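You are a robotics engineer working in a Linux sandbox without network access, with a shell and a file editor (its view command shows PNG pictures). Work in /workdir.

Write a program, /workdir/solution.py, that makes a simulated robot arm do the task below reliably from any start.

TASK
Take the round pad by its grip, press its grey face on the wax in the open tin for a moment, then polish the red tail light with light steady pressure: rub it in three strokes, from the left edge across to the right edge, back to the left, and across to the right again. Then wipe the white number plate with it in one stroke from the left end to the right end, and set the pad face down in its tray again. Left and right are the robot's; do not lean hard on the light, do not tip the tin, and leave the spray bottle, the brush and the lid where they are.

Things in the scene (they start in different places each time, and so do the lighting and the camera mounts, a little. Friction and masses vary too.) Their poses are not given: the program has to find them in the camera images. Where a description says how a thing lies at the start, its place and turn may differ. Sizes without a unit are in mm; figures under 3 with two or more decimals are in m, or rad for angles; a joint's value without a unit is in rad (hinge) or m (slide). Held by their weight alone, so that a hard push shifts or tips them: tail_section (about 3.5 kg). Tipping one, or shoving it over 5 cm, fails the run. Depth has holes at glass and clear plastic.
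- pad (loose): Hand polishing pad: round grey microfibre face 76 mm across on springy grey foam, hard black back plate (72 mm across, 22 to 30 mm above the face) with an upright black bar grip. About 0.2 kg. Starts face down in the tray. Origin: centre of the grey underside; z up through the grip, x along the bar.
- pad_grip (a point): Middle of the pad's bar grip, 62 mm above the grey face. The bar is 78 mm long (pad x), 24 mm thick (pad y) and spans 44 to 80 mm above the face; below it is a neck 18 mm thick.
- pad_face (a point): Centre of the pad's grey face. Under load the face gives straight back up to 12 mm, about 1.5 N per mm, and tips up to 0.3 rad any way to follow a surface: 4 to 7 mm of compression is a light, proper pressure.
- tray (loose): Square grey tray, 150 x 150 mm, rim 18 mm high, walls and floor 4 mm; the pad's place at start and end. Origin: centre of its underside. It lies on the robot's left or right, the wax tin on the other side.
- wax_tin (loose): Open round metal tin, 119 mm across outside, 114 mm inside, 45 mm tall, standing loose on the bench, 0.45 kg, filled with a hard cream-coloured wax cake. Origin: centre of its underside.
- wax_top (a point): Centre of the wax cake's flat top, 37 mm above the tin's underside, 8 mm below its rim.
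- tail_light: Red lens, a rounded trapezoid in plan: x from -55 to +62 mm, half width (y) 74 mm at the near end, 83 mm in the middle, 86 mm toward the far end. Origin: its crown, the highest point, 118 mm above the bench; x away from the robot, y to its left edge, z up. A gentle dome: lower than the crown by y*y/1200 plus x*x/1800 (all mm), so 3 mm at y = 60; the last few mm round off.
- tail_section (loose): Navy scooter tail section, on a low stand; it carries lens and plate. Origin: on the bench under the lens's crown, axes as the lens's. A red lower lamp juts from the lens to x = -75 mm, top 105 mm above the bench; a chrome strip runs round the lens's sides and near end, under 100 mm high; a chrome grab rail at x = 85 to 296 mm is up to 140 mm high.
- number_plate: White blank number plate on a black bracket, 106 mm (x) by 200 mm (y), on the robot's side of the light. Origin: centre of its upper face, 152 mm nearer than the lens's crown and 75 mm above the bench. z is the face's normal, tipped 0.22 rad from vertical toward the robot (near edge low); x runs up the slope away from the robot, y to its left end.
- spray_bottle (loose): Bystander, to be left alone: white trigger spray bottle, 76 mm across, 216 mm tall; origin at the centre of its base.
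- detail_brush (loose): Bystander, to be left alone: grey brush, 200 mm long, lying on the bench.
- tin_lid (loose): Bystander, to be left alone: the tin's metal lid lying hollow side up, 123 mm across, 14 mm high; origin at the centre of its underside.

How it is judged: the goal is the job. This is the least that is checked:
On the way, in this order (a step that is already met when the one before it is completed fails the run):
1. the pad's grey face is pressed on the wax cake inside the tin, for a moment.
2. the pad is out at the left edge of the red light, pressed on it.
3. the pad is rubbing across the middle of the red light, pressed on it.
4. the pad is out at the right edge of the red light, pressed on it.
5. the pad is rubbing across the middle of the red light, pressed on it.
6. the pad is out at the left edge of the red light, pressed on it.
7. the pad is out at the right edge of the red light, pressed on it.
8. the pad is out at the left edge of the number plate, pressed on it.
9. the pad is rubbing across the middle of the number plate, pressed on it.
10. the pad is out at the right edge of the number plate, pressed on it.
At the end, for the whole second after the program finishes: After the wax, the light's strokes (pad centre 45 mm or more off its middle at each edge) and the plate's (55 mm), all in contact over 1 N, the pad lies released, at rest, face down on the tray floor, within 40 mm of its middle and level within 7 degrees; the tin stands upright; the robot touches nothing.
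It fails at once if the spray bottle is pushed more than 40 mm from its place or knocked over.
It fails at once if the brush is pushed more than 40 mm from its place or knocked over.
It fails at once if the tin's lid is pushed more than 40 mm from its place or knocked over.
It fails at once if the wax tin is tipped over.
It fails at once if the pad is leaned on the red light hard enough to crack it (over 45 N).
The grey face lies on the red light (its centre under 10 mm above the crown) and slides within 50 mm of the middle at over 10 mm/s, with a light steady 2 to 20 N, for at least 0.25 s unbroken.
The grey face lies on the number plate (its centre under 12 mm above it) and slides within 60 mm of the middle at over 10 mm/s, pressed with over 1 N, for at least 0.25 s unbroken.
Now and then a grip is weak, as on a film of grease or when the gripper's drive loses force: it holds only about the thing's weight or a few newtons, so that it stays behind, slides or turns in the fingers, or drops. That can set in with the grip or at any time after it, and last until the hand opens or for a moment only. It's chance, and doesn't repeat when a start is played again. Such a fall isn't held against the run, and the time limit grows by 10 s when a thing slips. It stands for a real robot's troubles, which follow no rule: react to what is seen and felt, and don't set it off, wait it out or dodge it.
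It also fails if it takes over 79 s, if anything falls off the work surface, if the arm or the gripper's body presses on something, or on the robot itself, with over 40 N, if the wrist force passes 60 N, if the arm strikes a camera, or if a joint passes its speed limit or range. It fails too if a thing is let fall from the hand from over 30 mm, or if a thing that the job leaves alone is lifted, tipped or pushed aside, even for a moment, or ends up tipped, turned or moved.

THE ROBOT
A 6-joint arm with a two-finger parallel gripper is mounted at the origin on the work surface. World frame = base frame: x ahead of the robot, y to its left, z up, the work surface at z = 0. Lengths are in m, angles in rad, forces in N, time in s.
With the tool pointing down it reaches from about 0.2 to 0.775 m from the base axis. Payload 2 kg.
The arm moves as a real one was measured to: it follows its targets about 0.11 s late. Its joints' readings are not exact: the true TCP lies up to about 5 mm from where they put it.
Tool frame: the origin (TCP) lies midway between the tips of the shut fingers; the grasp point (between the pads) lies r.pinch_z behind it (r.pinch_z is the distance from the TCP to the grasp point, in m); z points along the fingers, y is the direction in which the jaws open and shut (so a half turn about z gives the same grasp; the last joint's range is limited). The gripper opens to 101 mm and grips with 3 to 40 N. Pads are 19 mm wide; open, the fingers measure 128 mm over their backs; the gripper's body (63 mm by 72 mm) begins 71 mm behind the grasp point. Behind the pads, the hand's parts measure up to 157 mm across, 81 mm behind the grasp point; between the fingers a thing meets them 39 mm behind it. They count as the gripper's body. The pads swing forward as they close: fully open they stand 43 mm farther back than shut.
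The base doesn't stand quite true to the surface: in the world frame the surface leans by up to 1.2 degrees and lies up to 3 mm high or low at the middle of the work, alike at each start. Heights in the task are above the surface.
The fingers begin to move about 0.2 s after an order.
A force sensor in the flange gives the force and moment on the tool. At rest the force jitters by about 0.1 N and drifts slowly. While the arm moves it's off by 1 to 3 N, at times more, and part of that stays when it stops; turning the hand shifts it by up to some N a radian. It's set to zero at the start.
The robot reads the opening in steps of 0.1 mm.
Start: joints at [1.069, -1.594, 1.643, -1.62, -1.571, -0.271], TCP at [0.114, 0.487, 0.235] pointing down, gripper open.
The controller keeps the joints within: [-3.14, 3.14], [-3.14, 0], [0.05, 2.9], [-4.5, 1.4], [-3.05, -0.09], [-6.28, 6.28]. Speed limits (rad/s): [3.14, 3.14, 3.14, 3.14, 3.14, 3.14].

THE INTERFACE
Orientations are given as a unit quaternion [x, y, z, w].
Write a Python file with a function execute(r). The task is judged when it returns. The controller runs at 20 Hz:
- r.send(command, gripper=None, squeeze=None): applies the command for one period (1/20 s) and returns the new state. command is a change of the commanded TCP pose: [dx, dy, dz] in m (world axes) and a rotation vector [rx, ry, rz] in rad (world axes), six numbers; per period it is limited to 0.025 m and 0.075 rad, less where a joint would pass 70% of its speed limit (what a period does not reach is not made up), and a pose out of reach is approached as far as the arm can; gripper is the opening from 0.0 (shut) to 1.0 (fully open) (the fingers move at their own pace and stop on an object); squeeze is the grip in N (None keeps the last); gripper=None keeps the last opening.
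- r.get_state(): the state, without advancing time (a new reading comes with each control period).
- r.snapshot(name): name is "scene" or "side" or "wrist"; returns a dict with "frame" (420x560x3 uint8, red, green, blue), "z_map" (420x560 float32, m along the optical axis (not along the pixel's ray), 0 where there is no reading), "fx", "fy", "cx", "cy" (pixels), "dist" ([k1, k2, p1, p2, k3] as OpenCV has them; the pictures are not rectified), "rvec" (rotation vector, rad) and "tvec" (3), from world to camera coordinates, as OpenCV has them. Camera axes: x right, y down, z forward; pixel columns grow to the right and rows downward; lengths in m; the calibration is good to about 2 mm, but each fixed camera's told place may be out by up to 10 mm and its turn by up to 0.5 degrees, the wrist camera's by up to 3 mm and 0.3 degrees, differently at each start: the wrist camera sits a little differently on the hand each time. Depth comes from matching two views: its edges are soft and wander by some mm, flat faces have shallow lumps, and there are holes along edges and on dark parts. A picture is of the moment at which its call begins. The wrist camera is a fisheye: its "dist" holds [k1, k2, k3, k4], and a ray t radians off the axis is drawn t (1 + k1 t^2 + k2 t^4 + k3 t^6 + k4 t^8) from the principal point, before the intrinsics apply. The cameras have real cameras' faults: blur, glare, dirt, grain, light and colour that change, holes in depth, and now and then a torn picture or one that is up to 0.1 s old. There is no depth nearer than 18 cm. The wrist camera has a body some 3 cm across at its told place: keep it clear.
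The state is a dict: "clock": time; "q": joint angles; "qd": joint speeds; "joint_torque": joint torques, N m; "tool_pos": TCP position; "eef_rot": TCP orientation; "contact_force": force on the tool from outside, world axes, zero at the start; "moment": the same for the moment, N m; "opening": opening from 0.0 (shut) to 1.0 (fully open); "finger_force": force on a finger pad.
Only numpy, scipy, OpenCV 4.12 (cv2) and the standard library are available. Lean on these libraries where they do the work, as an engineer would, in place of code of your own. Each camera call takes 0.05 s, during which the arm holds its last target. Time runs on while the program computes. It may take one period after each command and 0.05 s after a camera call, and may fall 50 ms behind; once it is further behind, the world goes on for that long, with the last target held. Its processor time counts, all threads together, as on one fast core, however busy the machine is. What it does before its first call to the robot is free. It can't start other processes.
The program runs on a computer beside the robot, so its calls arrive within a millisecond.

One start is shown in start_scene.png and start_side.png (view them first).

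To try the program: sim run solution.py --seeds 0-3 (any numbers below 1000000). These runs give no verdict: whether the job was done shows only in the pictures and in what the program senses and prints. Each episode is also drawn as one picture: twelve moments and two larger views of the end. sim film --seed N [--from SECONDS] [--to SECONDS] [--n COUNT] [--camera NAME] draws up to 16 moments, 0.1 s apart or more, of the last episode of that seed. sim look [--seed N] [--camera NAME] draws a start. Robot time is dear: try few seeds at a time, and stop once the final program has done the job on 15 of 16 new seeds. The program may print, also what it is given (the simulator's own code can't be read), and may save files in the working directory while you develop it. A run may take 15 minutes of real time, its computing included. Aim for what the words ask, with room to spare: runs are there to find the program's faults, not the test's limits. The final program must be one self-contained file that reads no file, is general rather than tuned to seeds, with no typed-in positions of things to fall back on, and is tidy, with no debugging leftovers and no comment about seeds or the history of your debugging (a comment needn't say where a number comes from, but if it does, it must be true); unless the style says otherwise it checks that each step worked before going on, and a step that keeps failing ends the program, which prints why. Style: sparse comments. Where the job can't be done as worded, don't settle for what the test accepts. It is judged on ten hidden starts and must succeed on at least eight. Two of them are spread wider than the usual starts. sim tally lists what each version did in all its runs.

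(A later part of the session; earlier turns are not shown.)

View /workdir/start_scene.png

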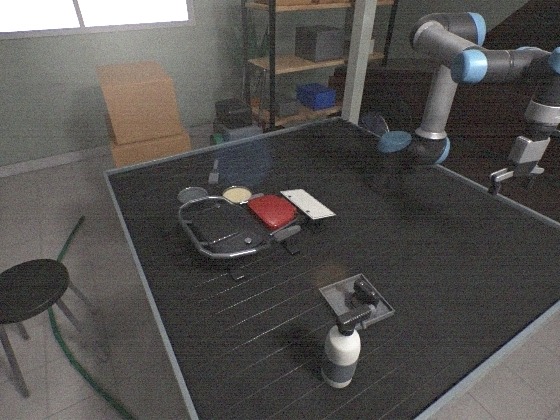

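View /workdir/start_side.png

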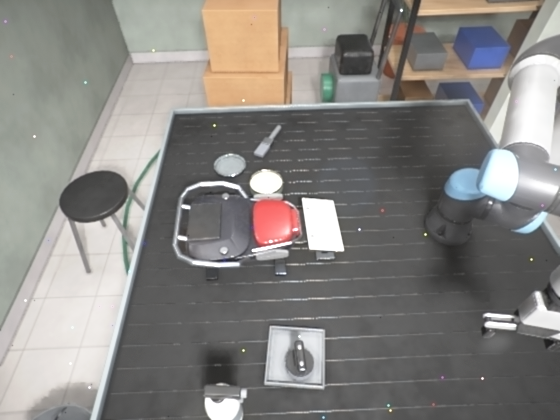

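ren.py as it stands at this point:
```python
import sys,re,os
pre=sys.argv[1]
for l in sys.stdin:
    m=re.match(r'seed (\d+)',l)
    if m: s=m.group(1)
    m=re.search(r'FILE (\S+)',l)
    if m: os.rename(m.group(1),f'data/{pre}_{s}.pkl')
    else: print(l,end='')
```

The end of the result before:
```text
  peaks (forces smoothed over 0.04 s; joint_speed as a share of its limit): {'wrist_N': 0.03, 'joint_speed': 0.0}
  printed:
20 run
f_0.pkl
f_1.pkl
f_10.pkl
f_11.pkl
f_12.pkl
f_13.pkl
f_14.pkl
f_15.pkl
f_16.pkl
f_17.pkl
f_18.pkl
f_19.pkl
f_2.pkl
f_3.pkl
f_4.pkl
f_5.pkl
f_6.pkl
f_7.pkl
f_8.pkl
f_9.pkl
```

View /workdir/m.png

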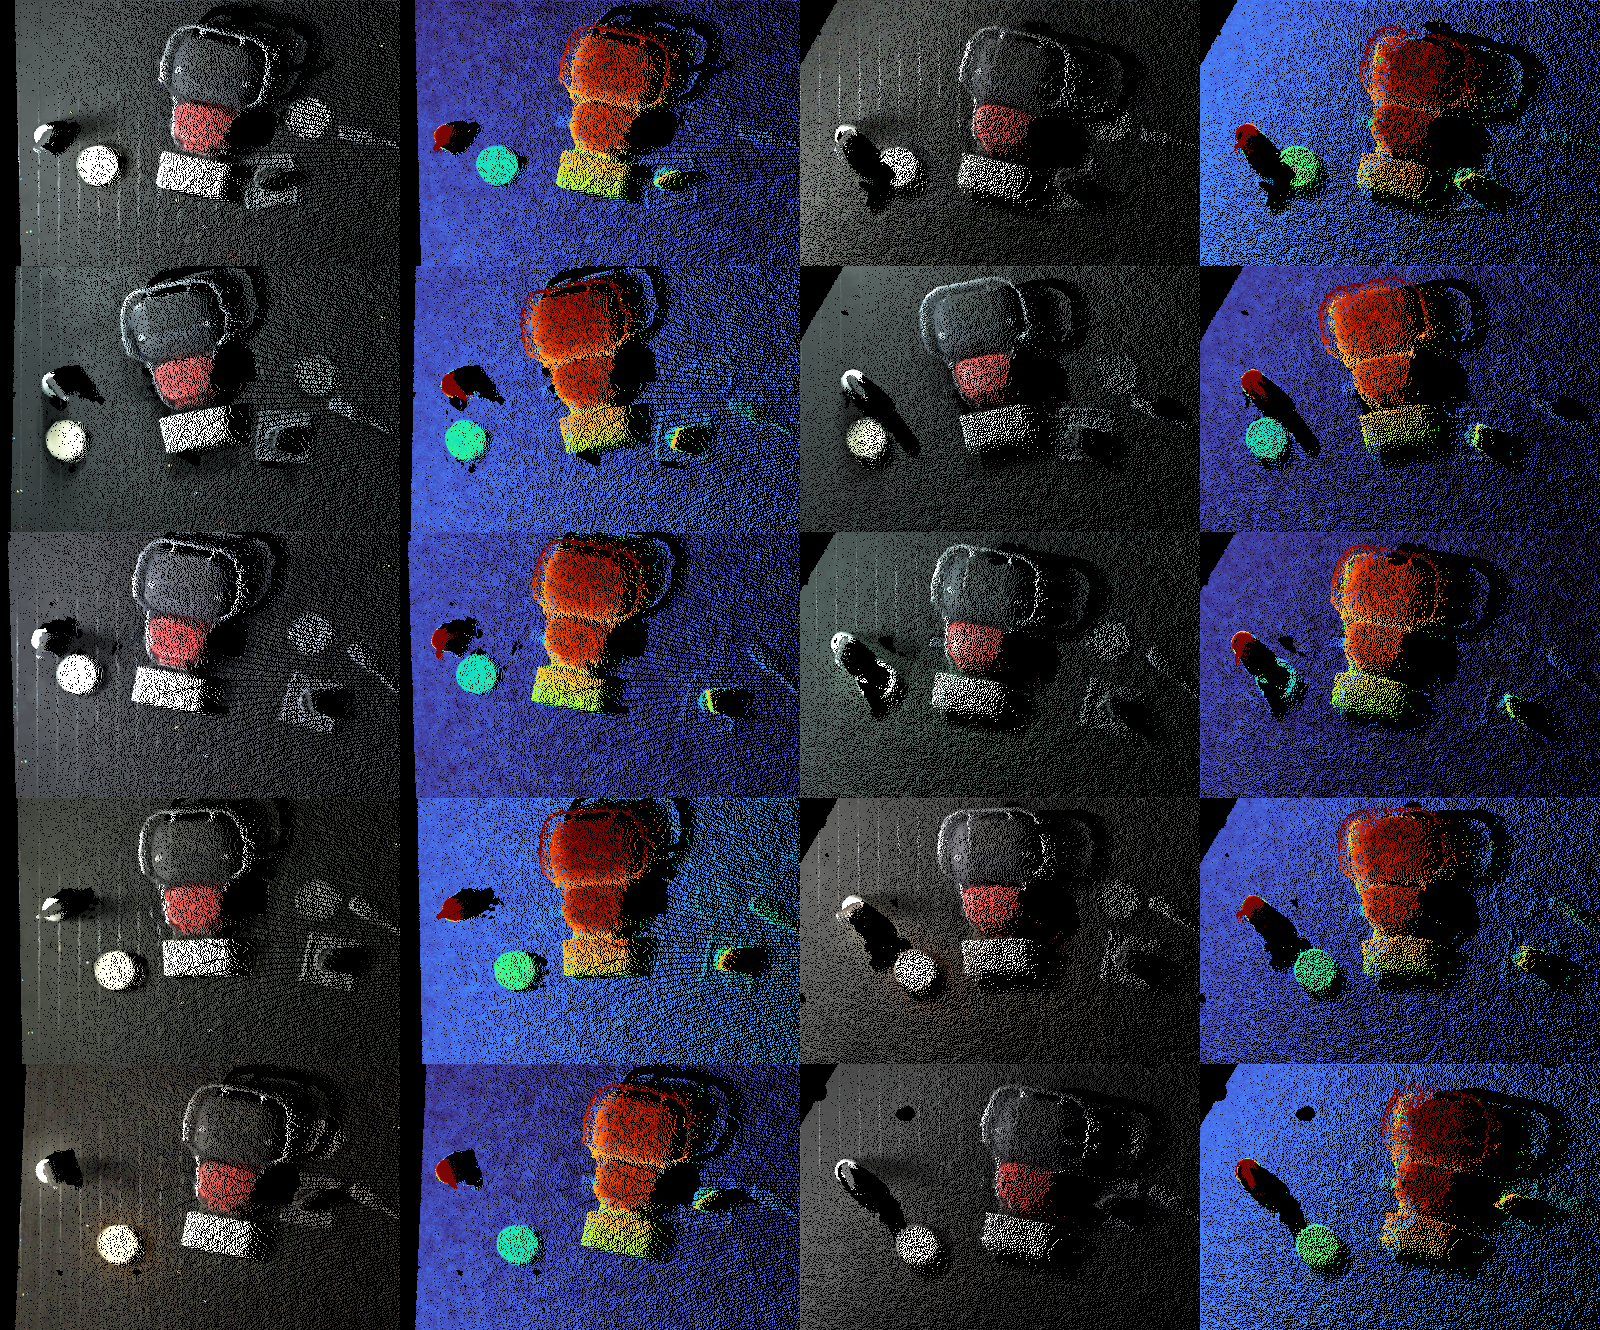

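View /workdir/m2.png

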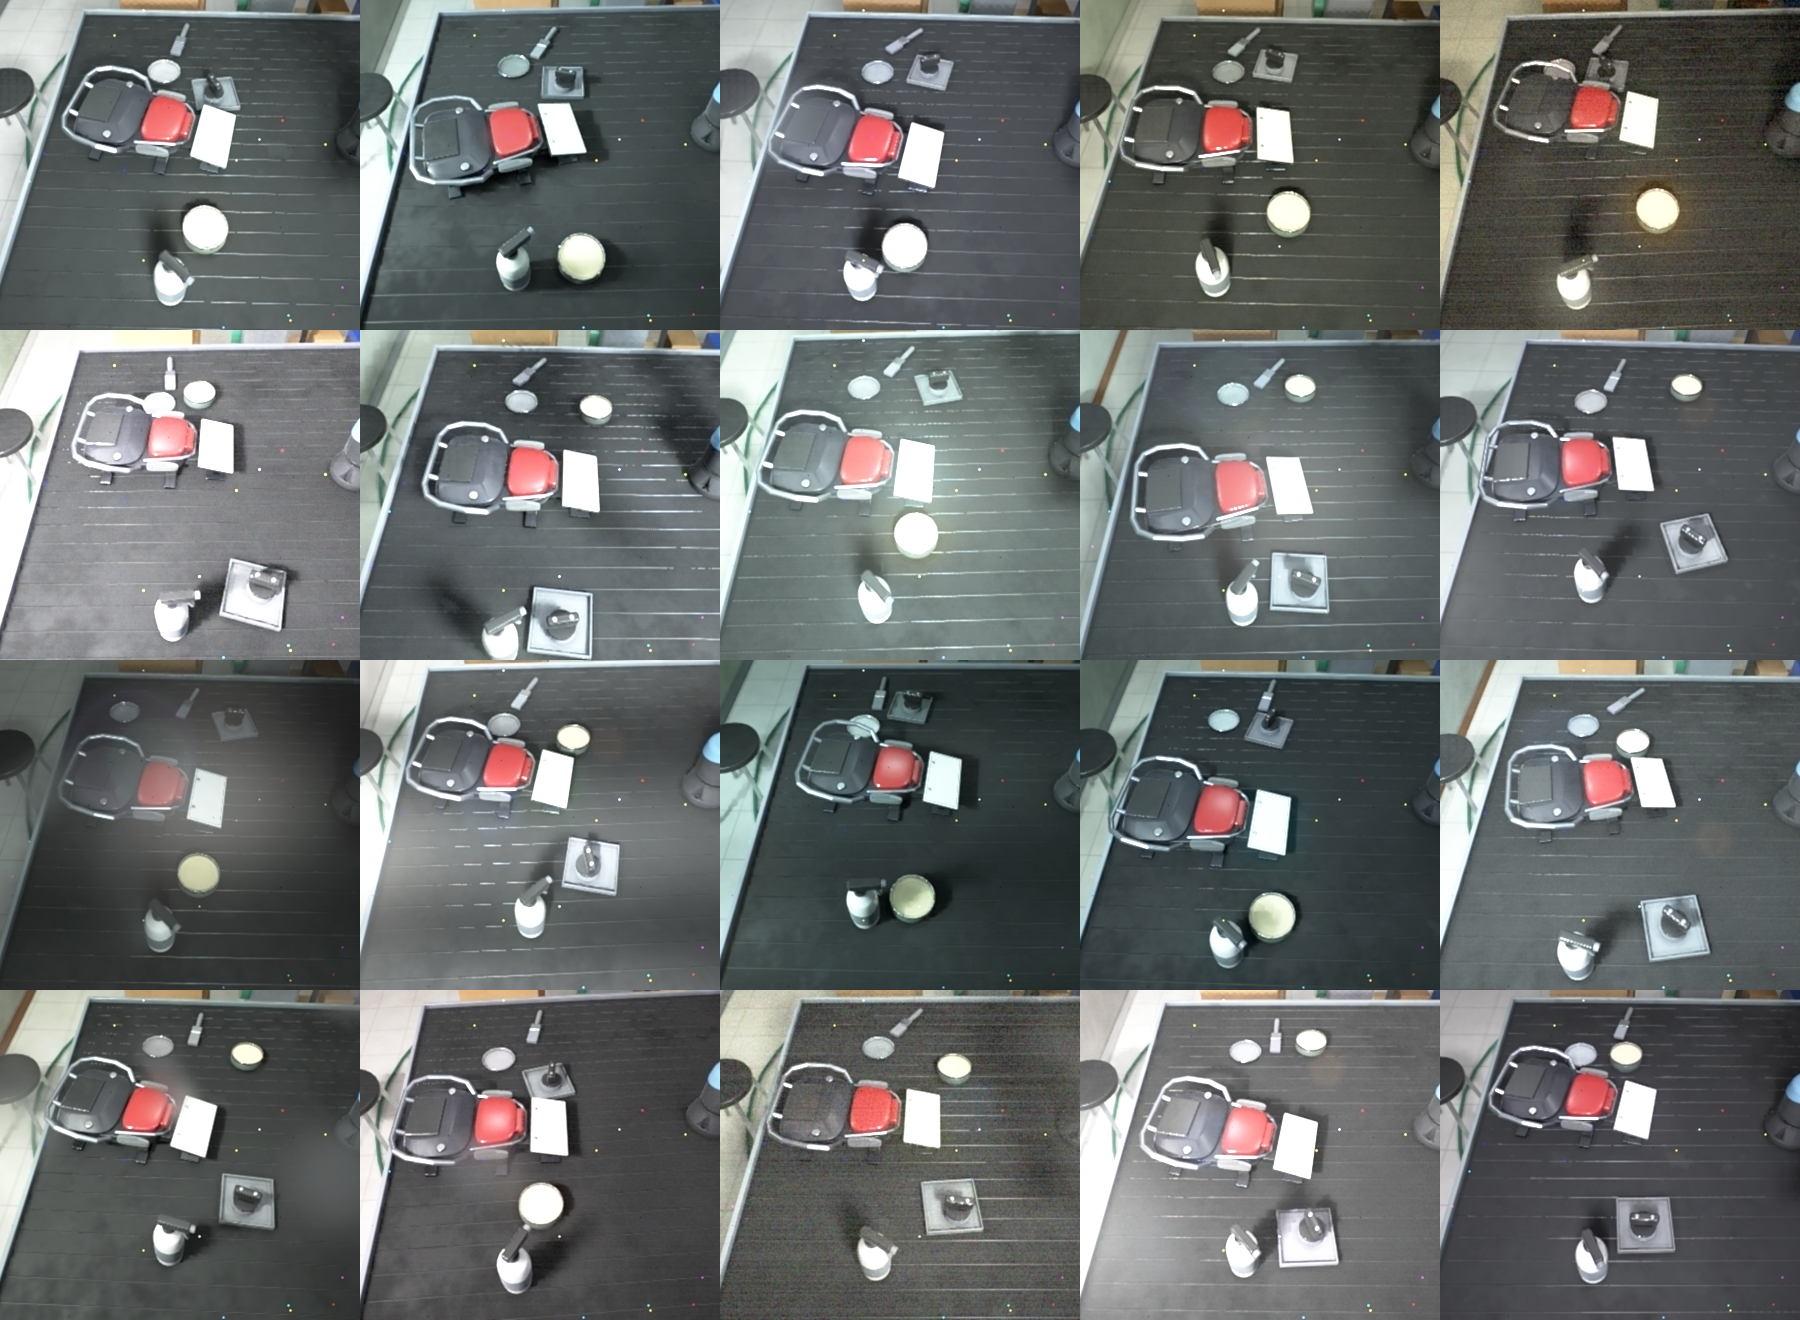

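```bash
cd /workdir; cat > base.py <<'E'
import cv2
import numpy as np
from scipy import ndimage
from scipy.spatial.transform import Rotation as Rot
DT=.05
_rays={}
class View:
    def __init__(self, name, shot):
        self.rgb = cv2.GaussianBlur(cv2.medianBlur(shot["frame"], 3),(3,3),0).astype(np.float32)
        self.grey=self.rgb.mean(2)
        z = shot["z_map"]
        if name not in _rays:
            K=np.array([[shot['fx'],0,shot['cx']],[0,shot['fy'],shot['cy']],[0,0,1]])
            px=np.dstack(np.meshgrid(np.arange(560.),np.arange(420.))).reshape(-1,1,2)
            f=cv2.fisheye.undistortPoints if name=='wrist' else cv2.undistortPoints
            _rays[name]=np.dstack([f(px,K,np.array(shot['dist'])).reshape(420,560,2),np.ones(z.shape)])
        R=Rot.from_rotvec(np.ravel(shot['rvec'])).as_matrix()
        self.eye=-R.T@np.ravel(shot['tvec']); self.rays=_rays[name]@R
        self.xyz=self.eye+self.rays*z[...,None]
        x,y,zz=self.xyz.transpose(2,0,1)
        self.ok=(z>0)&(x>.15)&(x<1.0)&(abs(y)<.65)
        P=self.xyz[::4,::4][self.ok[::4,::4]]; P=P[abs(P[:,2])<.04]
        A=np.c_[P[:,:2],np.ones(len(P))]; c=np.array([0,0,np.median(P[:,2])])
        for tol in (.015,.008,.005,.003):
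            k=abs(A@c-P[:,2])<tol; c=np.linalg.lstsq(A[k],P[k,2],rcond=None)[0]
        self.plane=c
        self.h=np.where(self.ok,zz-c[0]*x-c[1]*y-c[2],-1)
    def clusters(self,mask,cell=.008,minpx=15):
        P=self.xyz[mask]
        if not len(P): return []
        ij=((P[:,:2]-P[:,:2].min(0))/cell).astype(int)
        g=np.zeros(ij.max(0)+1,bool); g[ij[:,0],ij[:,1]]=True
        lab,n=ndimage.label(g,np.ones((3,3))); l=lab[ij[:,0],ij[:,1]]
        cnt=np.bincount(l)
        return [P[l==k] for k in np.argsort(-cnt) if cnt[k]>=minpx]
def coarse(v):
    r,g,b=v.rgb.transpose(2,0,1)
    red=(r>1.35*np.maximum(g,b))&(r-g>25)&(v.h>.085)&(v.h<.14)
    lens=v.clusters(red)[0].mean(0)
    d=np.linalg.norm(v.xyz[...,:2]-lens[:2],axis=2)
    bench=np.median(v.grey[abs(v.h)<.005])
    m=(v.h>.05)&(v.h<.1)&(d<.25)&(v.xyz[...,0]<lens[0]-.07)
    m&=v.grey>.8*np.percentile(v.grey[m],75)
    plate=v.clusters(m)[0].mean(0)
    ax=(lens-plate)[:2]; ax/=np.linalg.norm(ax)
    q=v.xyz[...,:2]-lens[:2]; lx=q@ax; ly=q@[-ax[1],ax[0]]
    free=~((lx>-.23)&(abs(ly)<np.where(lx>.05,.19,.135)))&(np.hypot(*v.xyz[...,:2].T).T>.25)&(v.xyz[...,0]>.25)
    bottle=v.clusters(free&(v.h>.12)&(v.h<.23))[0].mean(0)
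    free&=np.linalg.norm(v.xyz[...,:2]-bottle[:2],axis=2)>.07
    tin=v.clusters(free&(abs(v.h-.037)<.01)&(v.grey>1.4*bench))[0].mean(0)
    free&=np.linalg.norm(v.xyz[...,:2]-tin[:2],axis=2)>.08
    pads=v.clusters(free&(v.h>.055)&(v.h<.1))
    return dict(lens=lens,plate=plate,bottle=bottle,tin=tin,pad=pads[0].mean(0)),[len(p) for p in pads]
E
cat > t.py <<'E'
from base import *
import pickle
np.set_printoptions(precision=3,suppress=True,linewidth=200)
for s in range(20):
    D=pickle.load(open(f'data/f_{s}.pkl','rb'))
    for n in ('side','scene'):
        v=View(n,D[n])
        try: c,l=coarse(v); print(s,n[:2],v.plane,*[f'{k}{x[:2]}' for k,x in c.items()],l)
        except Exception as e: print(s,n,e)
E
python3 t.py
```

```text
0 si [-0.01  -0.003 -0.002] lens[0.621 0.004] plate[0.476 0.034] bottle[0.588 0.475] tin[0.505 0.311] pad[ 0.465 -0.193] [158]
0 sc [-0.009 -0.     0.008] lens[0.625 0.01 ] plate[0.472 0.031] bottle[0.594 0.468] tin[0.505 0.3  ] pad[ 0.462 -0.196] [110, 30]
1 si [-0.007 -0.009  0.003] lens[0.658 0.055] plate[0.51  0.022] bottle[0.637 0.445] tin[0.478 0.404] pad[ 0.483 -0.229] [157]
1 sc [-0.002 -0.004 -0.007] lens[0.676 0.06 ] plate[0.518 0.019] bottle[0.658 0.446] tin[0.48 0.4 ] pad[ 0.495 -0.232] [120]
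2 si [ 0.003 -0.003 -0.009] lens[0.675 0.077] plate[0.529 0.105] bottle[0.67  0.481] tin[0.573 0.373] pad[ 0.494 -0.331] [144]
2 sc [-0.003 -0.    -0.009] lens[0.669 0.087] plate[0.516 0.11 ] bottle[0.665 0.478] tin[0.56  0.333] pad[ 0.481 -0.329] [101]
3 si [-0.001 -0.015  0.005] lens[0.672 0.028] plate[0.523 0.018] bottle[0.663 0.452] tin[0.483 0.259] pad[ 0.516 -0.375] [157]
3 sc [-0.001 -0.009 -0.001] lens[0.681 0.037] plate[0.528 0.017] bottle[0.674 0.452] tin[0.484 0.259] pad[ 0.523 -0.374] [110, 16]
4 si [-0.008 -0.004 -0.002] lens[ 0.638 -0.068] plate[ 0.49  -0.045] bottle[0.671 0.462] tin[0.459 0.251] pad[ 0.592 -0.313] [128]
4 sc [-0.009 -0.008  0.011] lens[ 0.641 -0.057] plate[ 0.488 -0.044] bottle[0.684 0.461] tin[0.456 0.252] pad[ 0.591 -0.314] [108]
5 si [-0.001 -0.003 -0.001] lens[ 0.592 -0.075] plate[ 0.453 -0.064] bottle[0.583 0.481] tin[ 0.502 -0.355] pad[0.363 0.384] [358]
5 sc [-0.006 -0.011  0.012] lens[ 0.623 -0.059] plate[ 0.463 -0.059] bottle[0.603 0.474] tin[ 0.508 -0.363] pad[0.371 0.38 ] [262]
6 si [ 0.004 -0.007  0.   ] lens[0.595 0.064] plate[0.443 0.074] bottle[0.643 0.522] tin[ 0.355 -0.287] pad[0.512 0.47 ] [390]
6 sc [ 0.001 -0.004 -0.001] lens[0.61  0.067] plate[0.453 0.068] bottle[0.664 0.515] tin[ 0.364 -0.3  ] pad[0.521 0.463] [263]
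7 si [-0.004 -0.006 -0.001] lens[0.678 0.06 ] plate[0.531 0.08 ] bottle[0.626 0.469] tin[0.525 0.27 ] pad[ 0.418 -0.347] [137]
7 sc [-0.007 -0.005  0.003] lens[0.665 0.075] plate[0.509 0.084] bottle[0.625 0.467] tin[0.512 0.268] pad[ 0.404 -0.34 ] [102]
8 si [-0.005 -0.012  0.006] lens[0.642 0.117] plate[0.491 0.097] bottle[0.621 0.44 ] tin[ 0.41  -0.389] pad[0.465 0.379] [331]
8 sc [ 0.003 -0.012 -0.002] lens[0.66  0.131] plate[0.504 0.106] bottle[0.647 0.448] tin[ 0.423 -0.379] pad[0.48  0.387] [303]
9 si [-0.007  0.    -0.016] lens[0.698 0.06 ] plate[0.551 0.036] bottle[0.651 0.419] tin[ 0.34 -0.39] pad[0.381 0.275] [301, 20]
9 sc [-0.    -0.    -0.004] lens[0.706 0.07 ] plate[0.546 0.04 ] bottle[0.654 0.415] tin[ 0.334 -0.381] pad[0.384 0.277] [250]
10 si [-0.006 -0.001 -0.003] lens[0.653 0.029] plate[0.495 0.044] bottle[0.622 0.465] tin[0.525 0.285] pad[ 0.374 -0.377] [146, 21]
10 sc [ 0.002 -0.002 -0.006] lens[0.652 0.029] plate[0.497 0.041] bottle[0.633 0.458] tin[0.525 0.269] pad[ 0.373 -0.376] [96]
11 si [-0.003 -0.005  0.004] lens[ 0.668 -0.036] plate[ 0.522 -0.006] bottle[0.594 0.424] tin[ 0.434 -0.226] pad[0.438 0.275] [246]
11 sc [-0.007 -0.008  0.003] lens[ 0.664 -0.03 ] plate[ 0.51  -0.012] bottle[0.599 0.422] tin[ 0.423 -0.23 ] pad[0.428 0.27 ] [131]
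12 si [-0.003 -0.008  0.004] lens[ 0.603 -0.009] plate[0.455 0.005] bottle[0.66 0.42] tin[0.547 0.372] pad[ 0.555 -0.417] [122]
12 sc [ 0.003 -0.011 -0.003] lens[ 0.611 -0.002] plate[0.455 0.009] bottle[0.674 0.418] tin[0.541 0.378] pad[ 0.548 -0.408] [106, 21]
13 si [-0.01  -0.006  0.011] lens[0.691 0.114] plate[0.541 0.126] bottle[0.633 0.486] tin[0.531 0.387] pad[ 0.545 -0.348] [102]
13 sc [ 0.001 -0.007 -0.005] lens[0.697 0.12 ] plate[0.541 0.127] bottle[0.644 0.483] tin[0.533 0.348] pad[ 0.547 -0.337] [49]
14 si [ 0.    -0.01  -0.001] lens[ 0.63  -0.011] plate[ 0.484 -0.041] bottle[0.666 0.494] tin[ 0.544 -0.263] pad[0.44  0.388] [362]
14 sc [-0.001  0.001 -0.009] lens[0.638 0.002] plate[ 0.478 -0.035] bottle[0.674 0.497] tin[ 0.535 -0.259] pad[0.438 0.394] [283]
15 si [-0.007 -0.007 -0.001] lens[0.688 0.018] plate[0.54  0.043] bottle[0.592 0.421] tin[ 0.342 -0.331] pad[0.393 0.267] [301, 20]
15 sc [-0.001 -0.001 -0.011] lens[0.692 0.022] plate[0.538 0.04 ] bottle[0.602 0.415] tin[ 0.339 -0.34 ] pad[0.395 0.265] [226, 16]
16 si [ 0.002 -0.007 -0.002] lens[0.694 0.034] plate[0.545 0.039] bottle[0.646 0.451] tin[0.584 0.269] pad[ 0.516 -0.192] [125]
16 sc [-0.002 -0.001 -0.014] lens[0.698 0.053] plate[0.54  0.051] bottle[0.66  0.465] tin[0.58  0.281] pad[ 0.517 -0.171] [93]
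17 si [-0.002 -0.011  0.004] lens[0.661 0.006] plate[0.511 0.01 ] bottle[0.632 0.439] tin[ 0.385 -0.253] pad[0.426 0.284] [309]
17 sc [-0.    -0.007 -0.   ] lens[0.682 0.016] plate[0.527 0.013] bottle[0.653 0.438] tin[ 0.398 -0.248] pad[0.442 0.289] [232, 18]
18 si [-0.003 -0.001 -0.005] lens[0.611 0.095] plate[0.476 0.117] bottle[0.617 0.453] tin[ 0.391 -0.4  ] pad[0.443 0.36 ] [315]
18 sc [ 0.001 -0.002 -0.014] lens[0.631 0.096] plate[0.475 0.116] bottle[0.626 0.445] tin[ 0.383 -0.404] pad[0.446 0.355] [273]
19 si [-0.002 -0.006 -0.002] lens[ 0.661 -0.044] plate[ 0.515 -0.021] bottle[0.628 0.461] tin[ 0.538 -0.314] pad[0.5  0.34] [336]
19 sc [-0.008 -0.005  0.003] lens[ 0.656 -0.038] plate[ 0.503 -0.02 ] bottle[0.624 0.46 ] tin[ 0.524 -0.316] pad[0.477 0.341] [134]
```

```bash
cd /workdir; cat base.py > rec1.py; cat >> rec1.py <<'E'
import pickle
def down(yaw): return Rot.from_euler('z',yaw)*Rot.from_euler('x',np.pi)
def execute(r):
    np.set_printoptions(precision=4,suppress=True,linewidth=200)
    s=r.get_state(); A=dict(p=s['tool_pos'].copy(),R=Rot.from_quat(s['eef_rot'])); log=[]
    def step(p,R,**k):
        s=r.send(np.r_[p-A['p'],(R*A['R'].inv()).as_rotvec()],**k); A['p']=np.array(p);A['R']=R; log.append(dict(s,cmd=A['p'])); return s
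    def wait(t,**k):
        for i in range(int(t/DT)): s=step(A['p'],A['R'],**k)
        return s
    def move(p,R,v=.45):
        p=np.array(p);p0,R0=A['p'],A['R'];w=(R*R0.inv()).as_rotvec()
        n=int(max(np.linalg.norm(p-p0)/v*1.57,np.linalg.norm(w)/1.3*1.57,.6)/DT)+1
        for i in range(1,n+1):
            u=.5-.5*np.cos(np.pi*i/n); step(p0+(p-p0)*u,Rot.from_rotvec(w*u)*R0)
        s=wait(.3); print(s['clock'],'err',s['tool_pos']-p,s['contact_force'],s['moment'])
    D={'side':r.snapshot('side')}
    c,_=coarse(View('side',D['side']))
    move([.25,.35,.28],down(.8))
    for k,p,z in (('tin',c['tin'],.25),('tail',(c['lens']+c['plate'])/2,.28),('pad',c['pad'],.25)):
        move([p[0],p[1],z],down(0)); D[k]=r.snapshot('wrist')
    move([p[0]-.01,p[1],.16],down(0)); D['pad2']=r.snapshot('wrist');D['pad3']=r.snapshot('wrist')
    D['log']=log;D['c']=c
    f=f"data/t_{int(D['side']['frame'].sum())}.pkl"
    pickle.dump(D,open(f,'wb')); print('FILE',f)
E
sim run rec1.py --seeds 4,5,10,12 | python3 ren.py w
cat > t.py <<'E'
from base import *
import pickle
rows=[];rows2=[]
for s in (4,5,10,12):
    D=pickle.load(open(f'data/w_{s}.pkl','rb'))
    a=[];b=[]
    for k in ('tin','tail','pad','pad2'):
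        v=View('wrist',D[k]); print(s,k,v.plane)
        a.append(D[k]['frame'][...,::-1]); b.append(cv2.applyColorMap(np.clip((v.h+.01)/.14*255,0,255).astype(np.uint8),cv2.COLORMAP_TURBO)*v.ok[...,None])
    rows.append(np.hstack(a));rows2.append(np.hstack(b))
cv2.imwrite('m.png',np.vstack(rows));cv2.imwrite('m2.png',np.vstack(rows2))
E
python3 t.py
```

View /workdir/m.png

View /workdir/m2.png

```text
seed 4: ran (7.32 s, 0.07 s of it while the program computed)
  peaks (forces smoothed over 0.04 s; joint_speed as a share of its limit): {'wrist_N': 1.87, 'joint_speed': 0.3}
  printed:
    1.0667 err [ 0.      0.0001 -0.    ] [0.3178 3.6155 0.7949] [ 0.1026 -0.01   -0.0134]
    2.3167 err [-0. -0. -0.] [-0.2146  7.0193  0.2589] [ 0.215  -0.0021 -0.0612]
    3.7667 err [-0.  0. -0.] [ 1.3781  6.9116 -0.2346] [ 0.2289 -0.0304 -0.0645]
    5.0167 err [-0.      0.     -0.0001] [ 1.4031  6.7688 -0.1364] [ 0.2217 -0.0457 -0.0547]
    5.9167 err [-0.  0.  0.] [1.0108 5.9094 0.1185] [ 0.1995 -0.0337 -0.0517]
seed 5: ran (9.62 s, 0.07 s of it while the program computed)
  peaks (forces smoothed over 0.04 s; joint_speed as a share of its limit): {'wrist_N': 1.87, 'joint_speed': 0.37}
  printed:
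    1.075 err [0.     0.0001 0.    ] [ 2.1364 -0.3986  0.4145] [-0.0037 -0.1244 -0.0133]
    3.975 err [-0.  0. -0.] [ 4.0193 -2.2026  0.4565] [-0.0935 -0.2367 -0.0807]
    5.325 err [ 0. -0. -0.] [ 4.9862 -2.2235  0.4625] [-0.1036 -0.2823 -0.1029]
    7.325 err [-0. -0. -0.] [ 4.2411 -2.8943  0.0142] [-0.1786 -0.2593 -0.0686]
    8.225 err [-0. -0.  0.] [ 4.2738 -1.5262  0.67  ] [-0.0542 -0.2301 -0.1045]
seed 10: ran (7.77 s, 0.07 s of it while the program computed)
  peaks (forces smoothed over 0.04 s; joint_speed as a share of its limit): {'wrist_N': 1.88, 'joint_speed': 0.3}
  printed:
    1.0667 err [0.     0.0001 0.    ] [0.1855 1.9563 0.0941] [-0.0428  0.0019  0.0161]
    2.3167 err [-0.     -0.     -0.0001] [ 1.5526  1.7172 -0.1017] [-0.0301  0.0399  0.009 ]
    3.5167 err [-0.  0. -0.] [2.1113 2.6679 0.2286] [-0.0483  0.0504 -0.0059]
    5.4667 err [ 0.  0. -0.] [ 2.5759  2.6912 -0.1157] [-0.0366  0.049   0.0122]
    6.3667 err [-0.      0.      0.0001] [1.5418 2.6589 0.1322] [-0.039   0.0353 -0.0164]
seed 12: ran (8.12 s, 0.07 s of it while the program computed)
  peaks (forces smoothed over 0.04 s; joint_speed as a share of its limit): {'wrist_N': 1.87, 'joint_speed': 0.3}
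  printed:
    1.075 err [0.     0.0001 0.    ] [-1.2976  1.6048 -0.8727] [-0.0944 -0.0632  0.0148]
    2.375 err [-0.     -0.     -0.0001] [-1.0305  1.9803  0.7834] [-0.0447 -0.057   0.0677]
    4.025 err [ 0.  0. -0.] [-0.5018  2.9869 -0.5391] [-0.1323 -0.0057  0.0586]
    5.825 err [-0.      0.     -0.0001] [-0.0887  2.8732 -0.1568] [-0.1112 -0.0021  0.0403]
    6.725 err [-0.  0.  0.] [0.2578 1.6435 0.7849] [-0.0191  0.0045  0.0161]
seed 4 drawn, picture: /workdir/pics/film_25_4.png
seed 5 drawn, picture: /workdir/pics/film_25_5.png
seed 10 drawn, picture: /workdir/pics/film_25_10.png
seed 12 drawn, picture: /workdir/pics/film_25_12.png
4 run
4 tin [-0.01151543 -0.00591898 -0.00052252]
4 tail [-1.01281965e-02 -2.13084240e-03  4.50246074e-05]
4 pad [-0.00797101  0.0008702   0.00094601]
4 pad2 [-0.00830191  0.00087907  0.00101058]
5 tin [-0.00552047 -0.00055536  0.00037585]
5 tail [-0.00825699 -0.00392498  0.00016631]
5 pad [-0.00896802 -0.00996101  0.00056205]
5 pad2 [-0.00840871 -0.00999445  0.00024174]
10 tin [-0.00971611 -0.00479962 -0.00093578]
10 tail [-1.00136096e-02 -1.85175523e-03 -7.55055468e-05]
10 pad [-0.00607855  0.00324497  0.00103781]
10 pad2 [-0.0062056   0.00325455  0.0011853 ]
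12 tin [-0.01010137 -0.006029    0.00370995]
12 tail [-0.00969117 -0.00174604  0.00402353]
12 pad [-0.00639041  0.00210027  0.00562246]
12 pad2 [-0.00671192  0.00197484  0.00557461]
```

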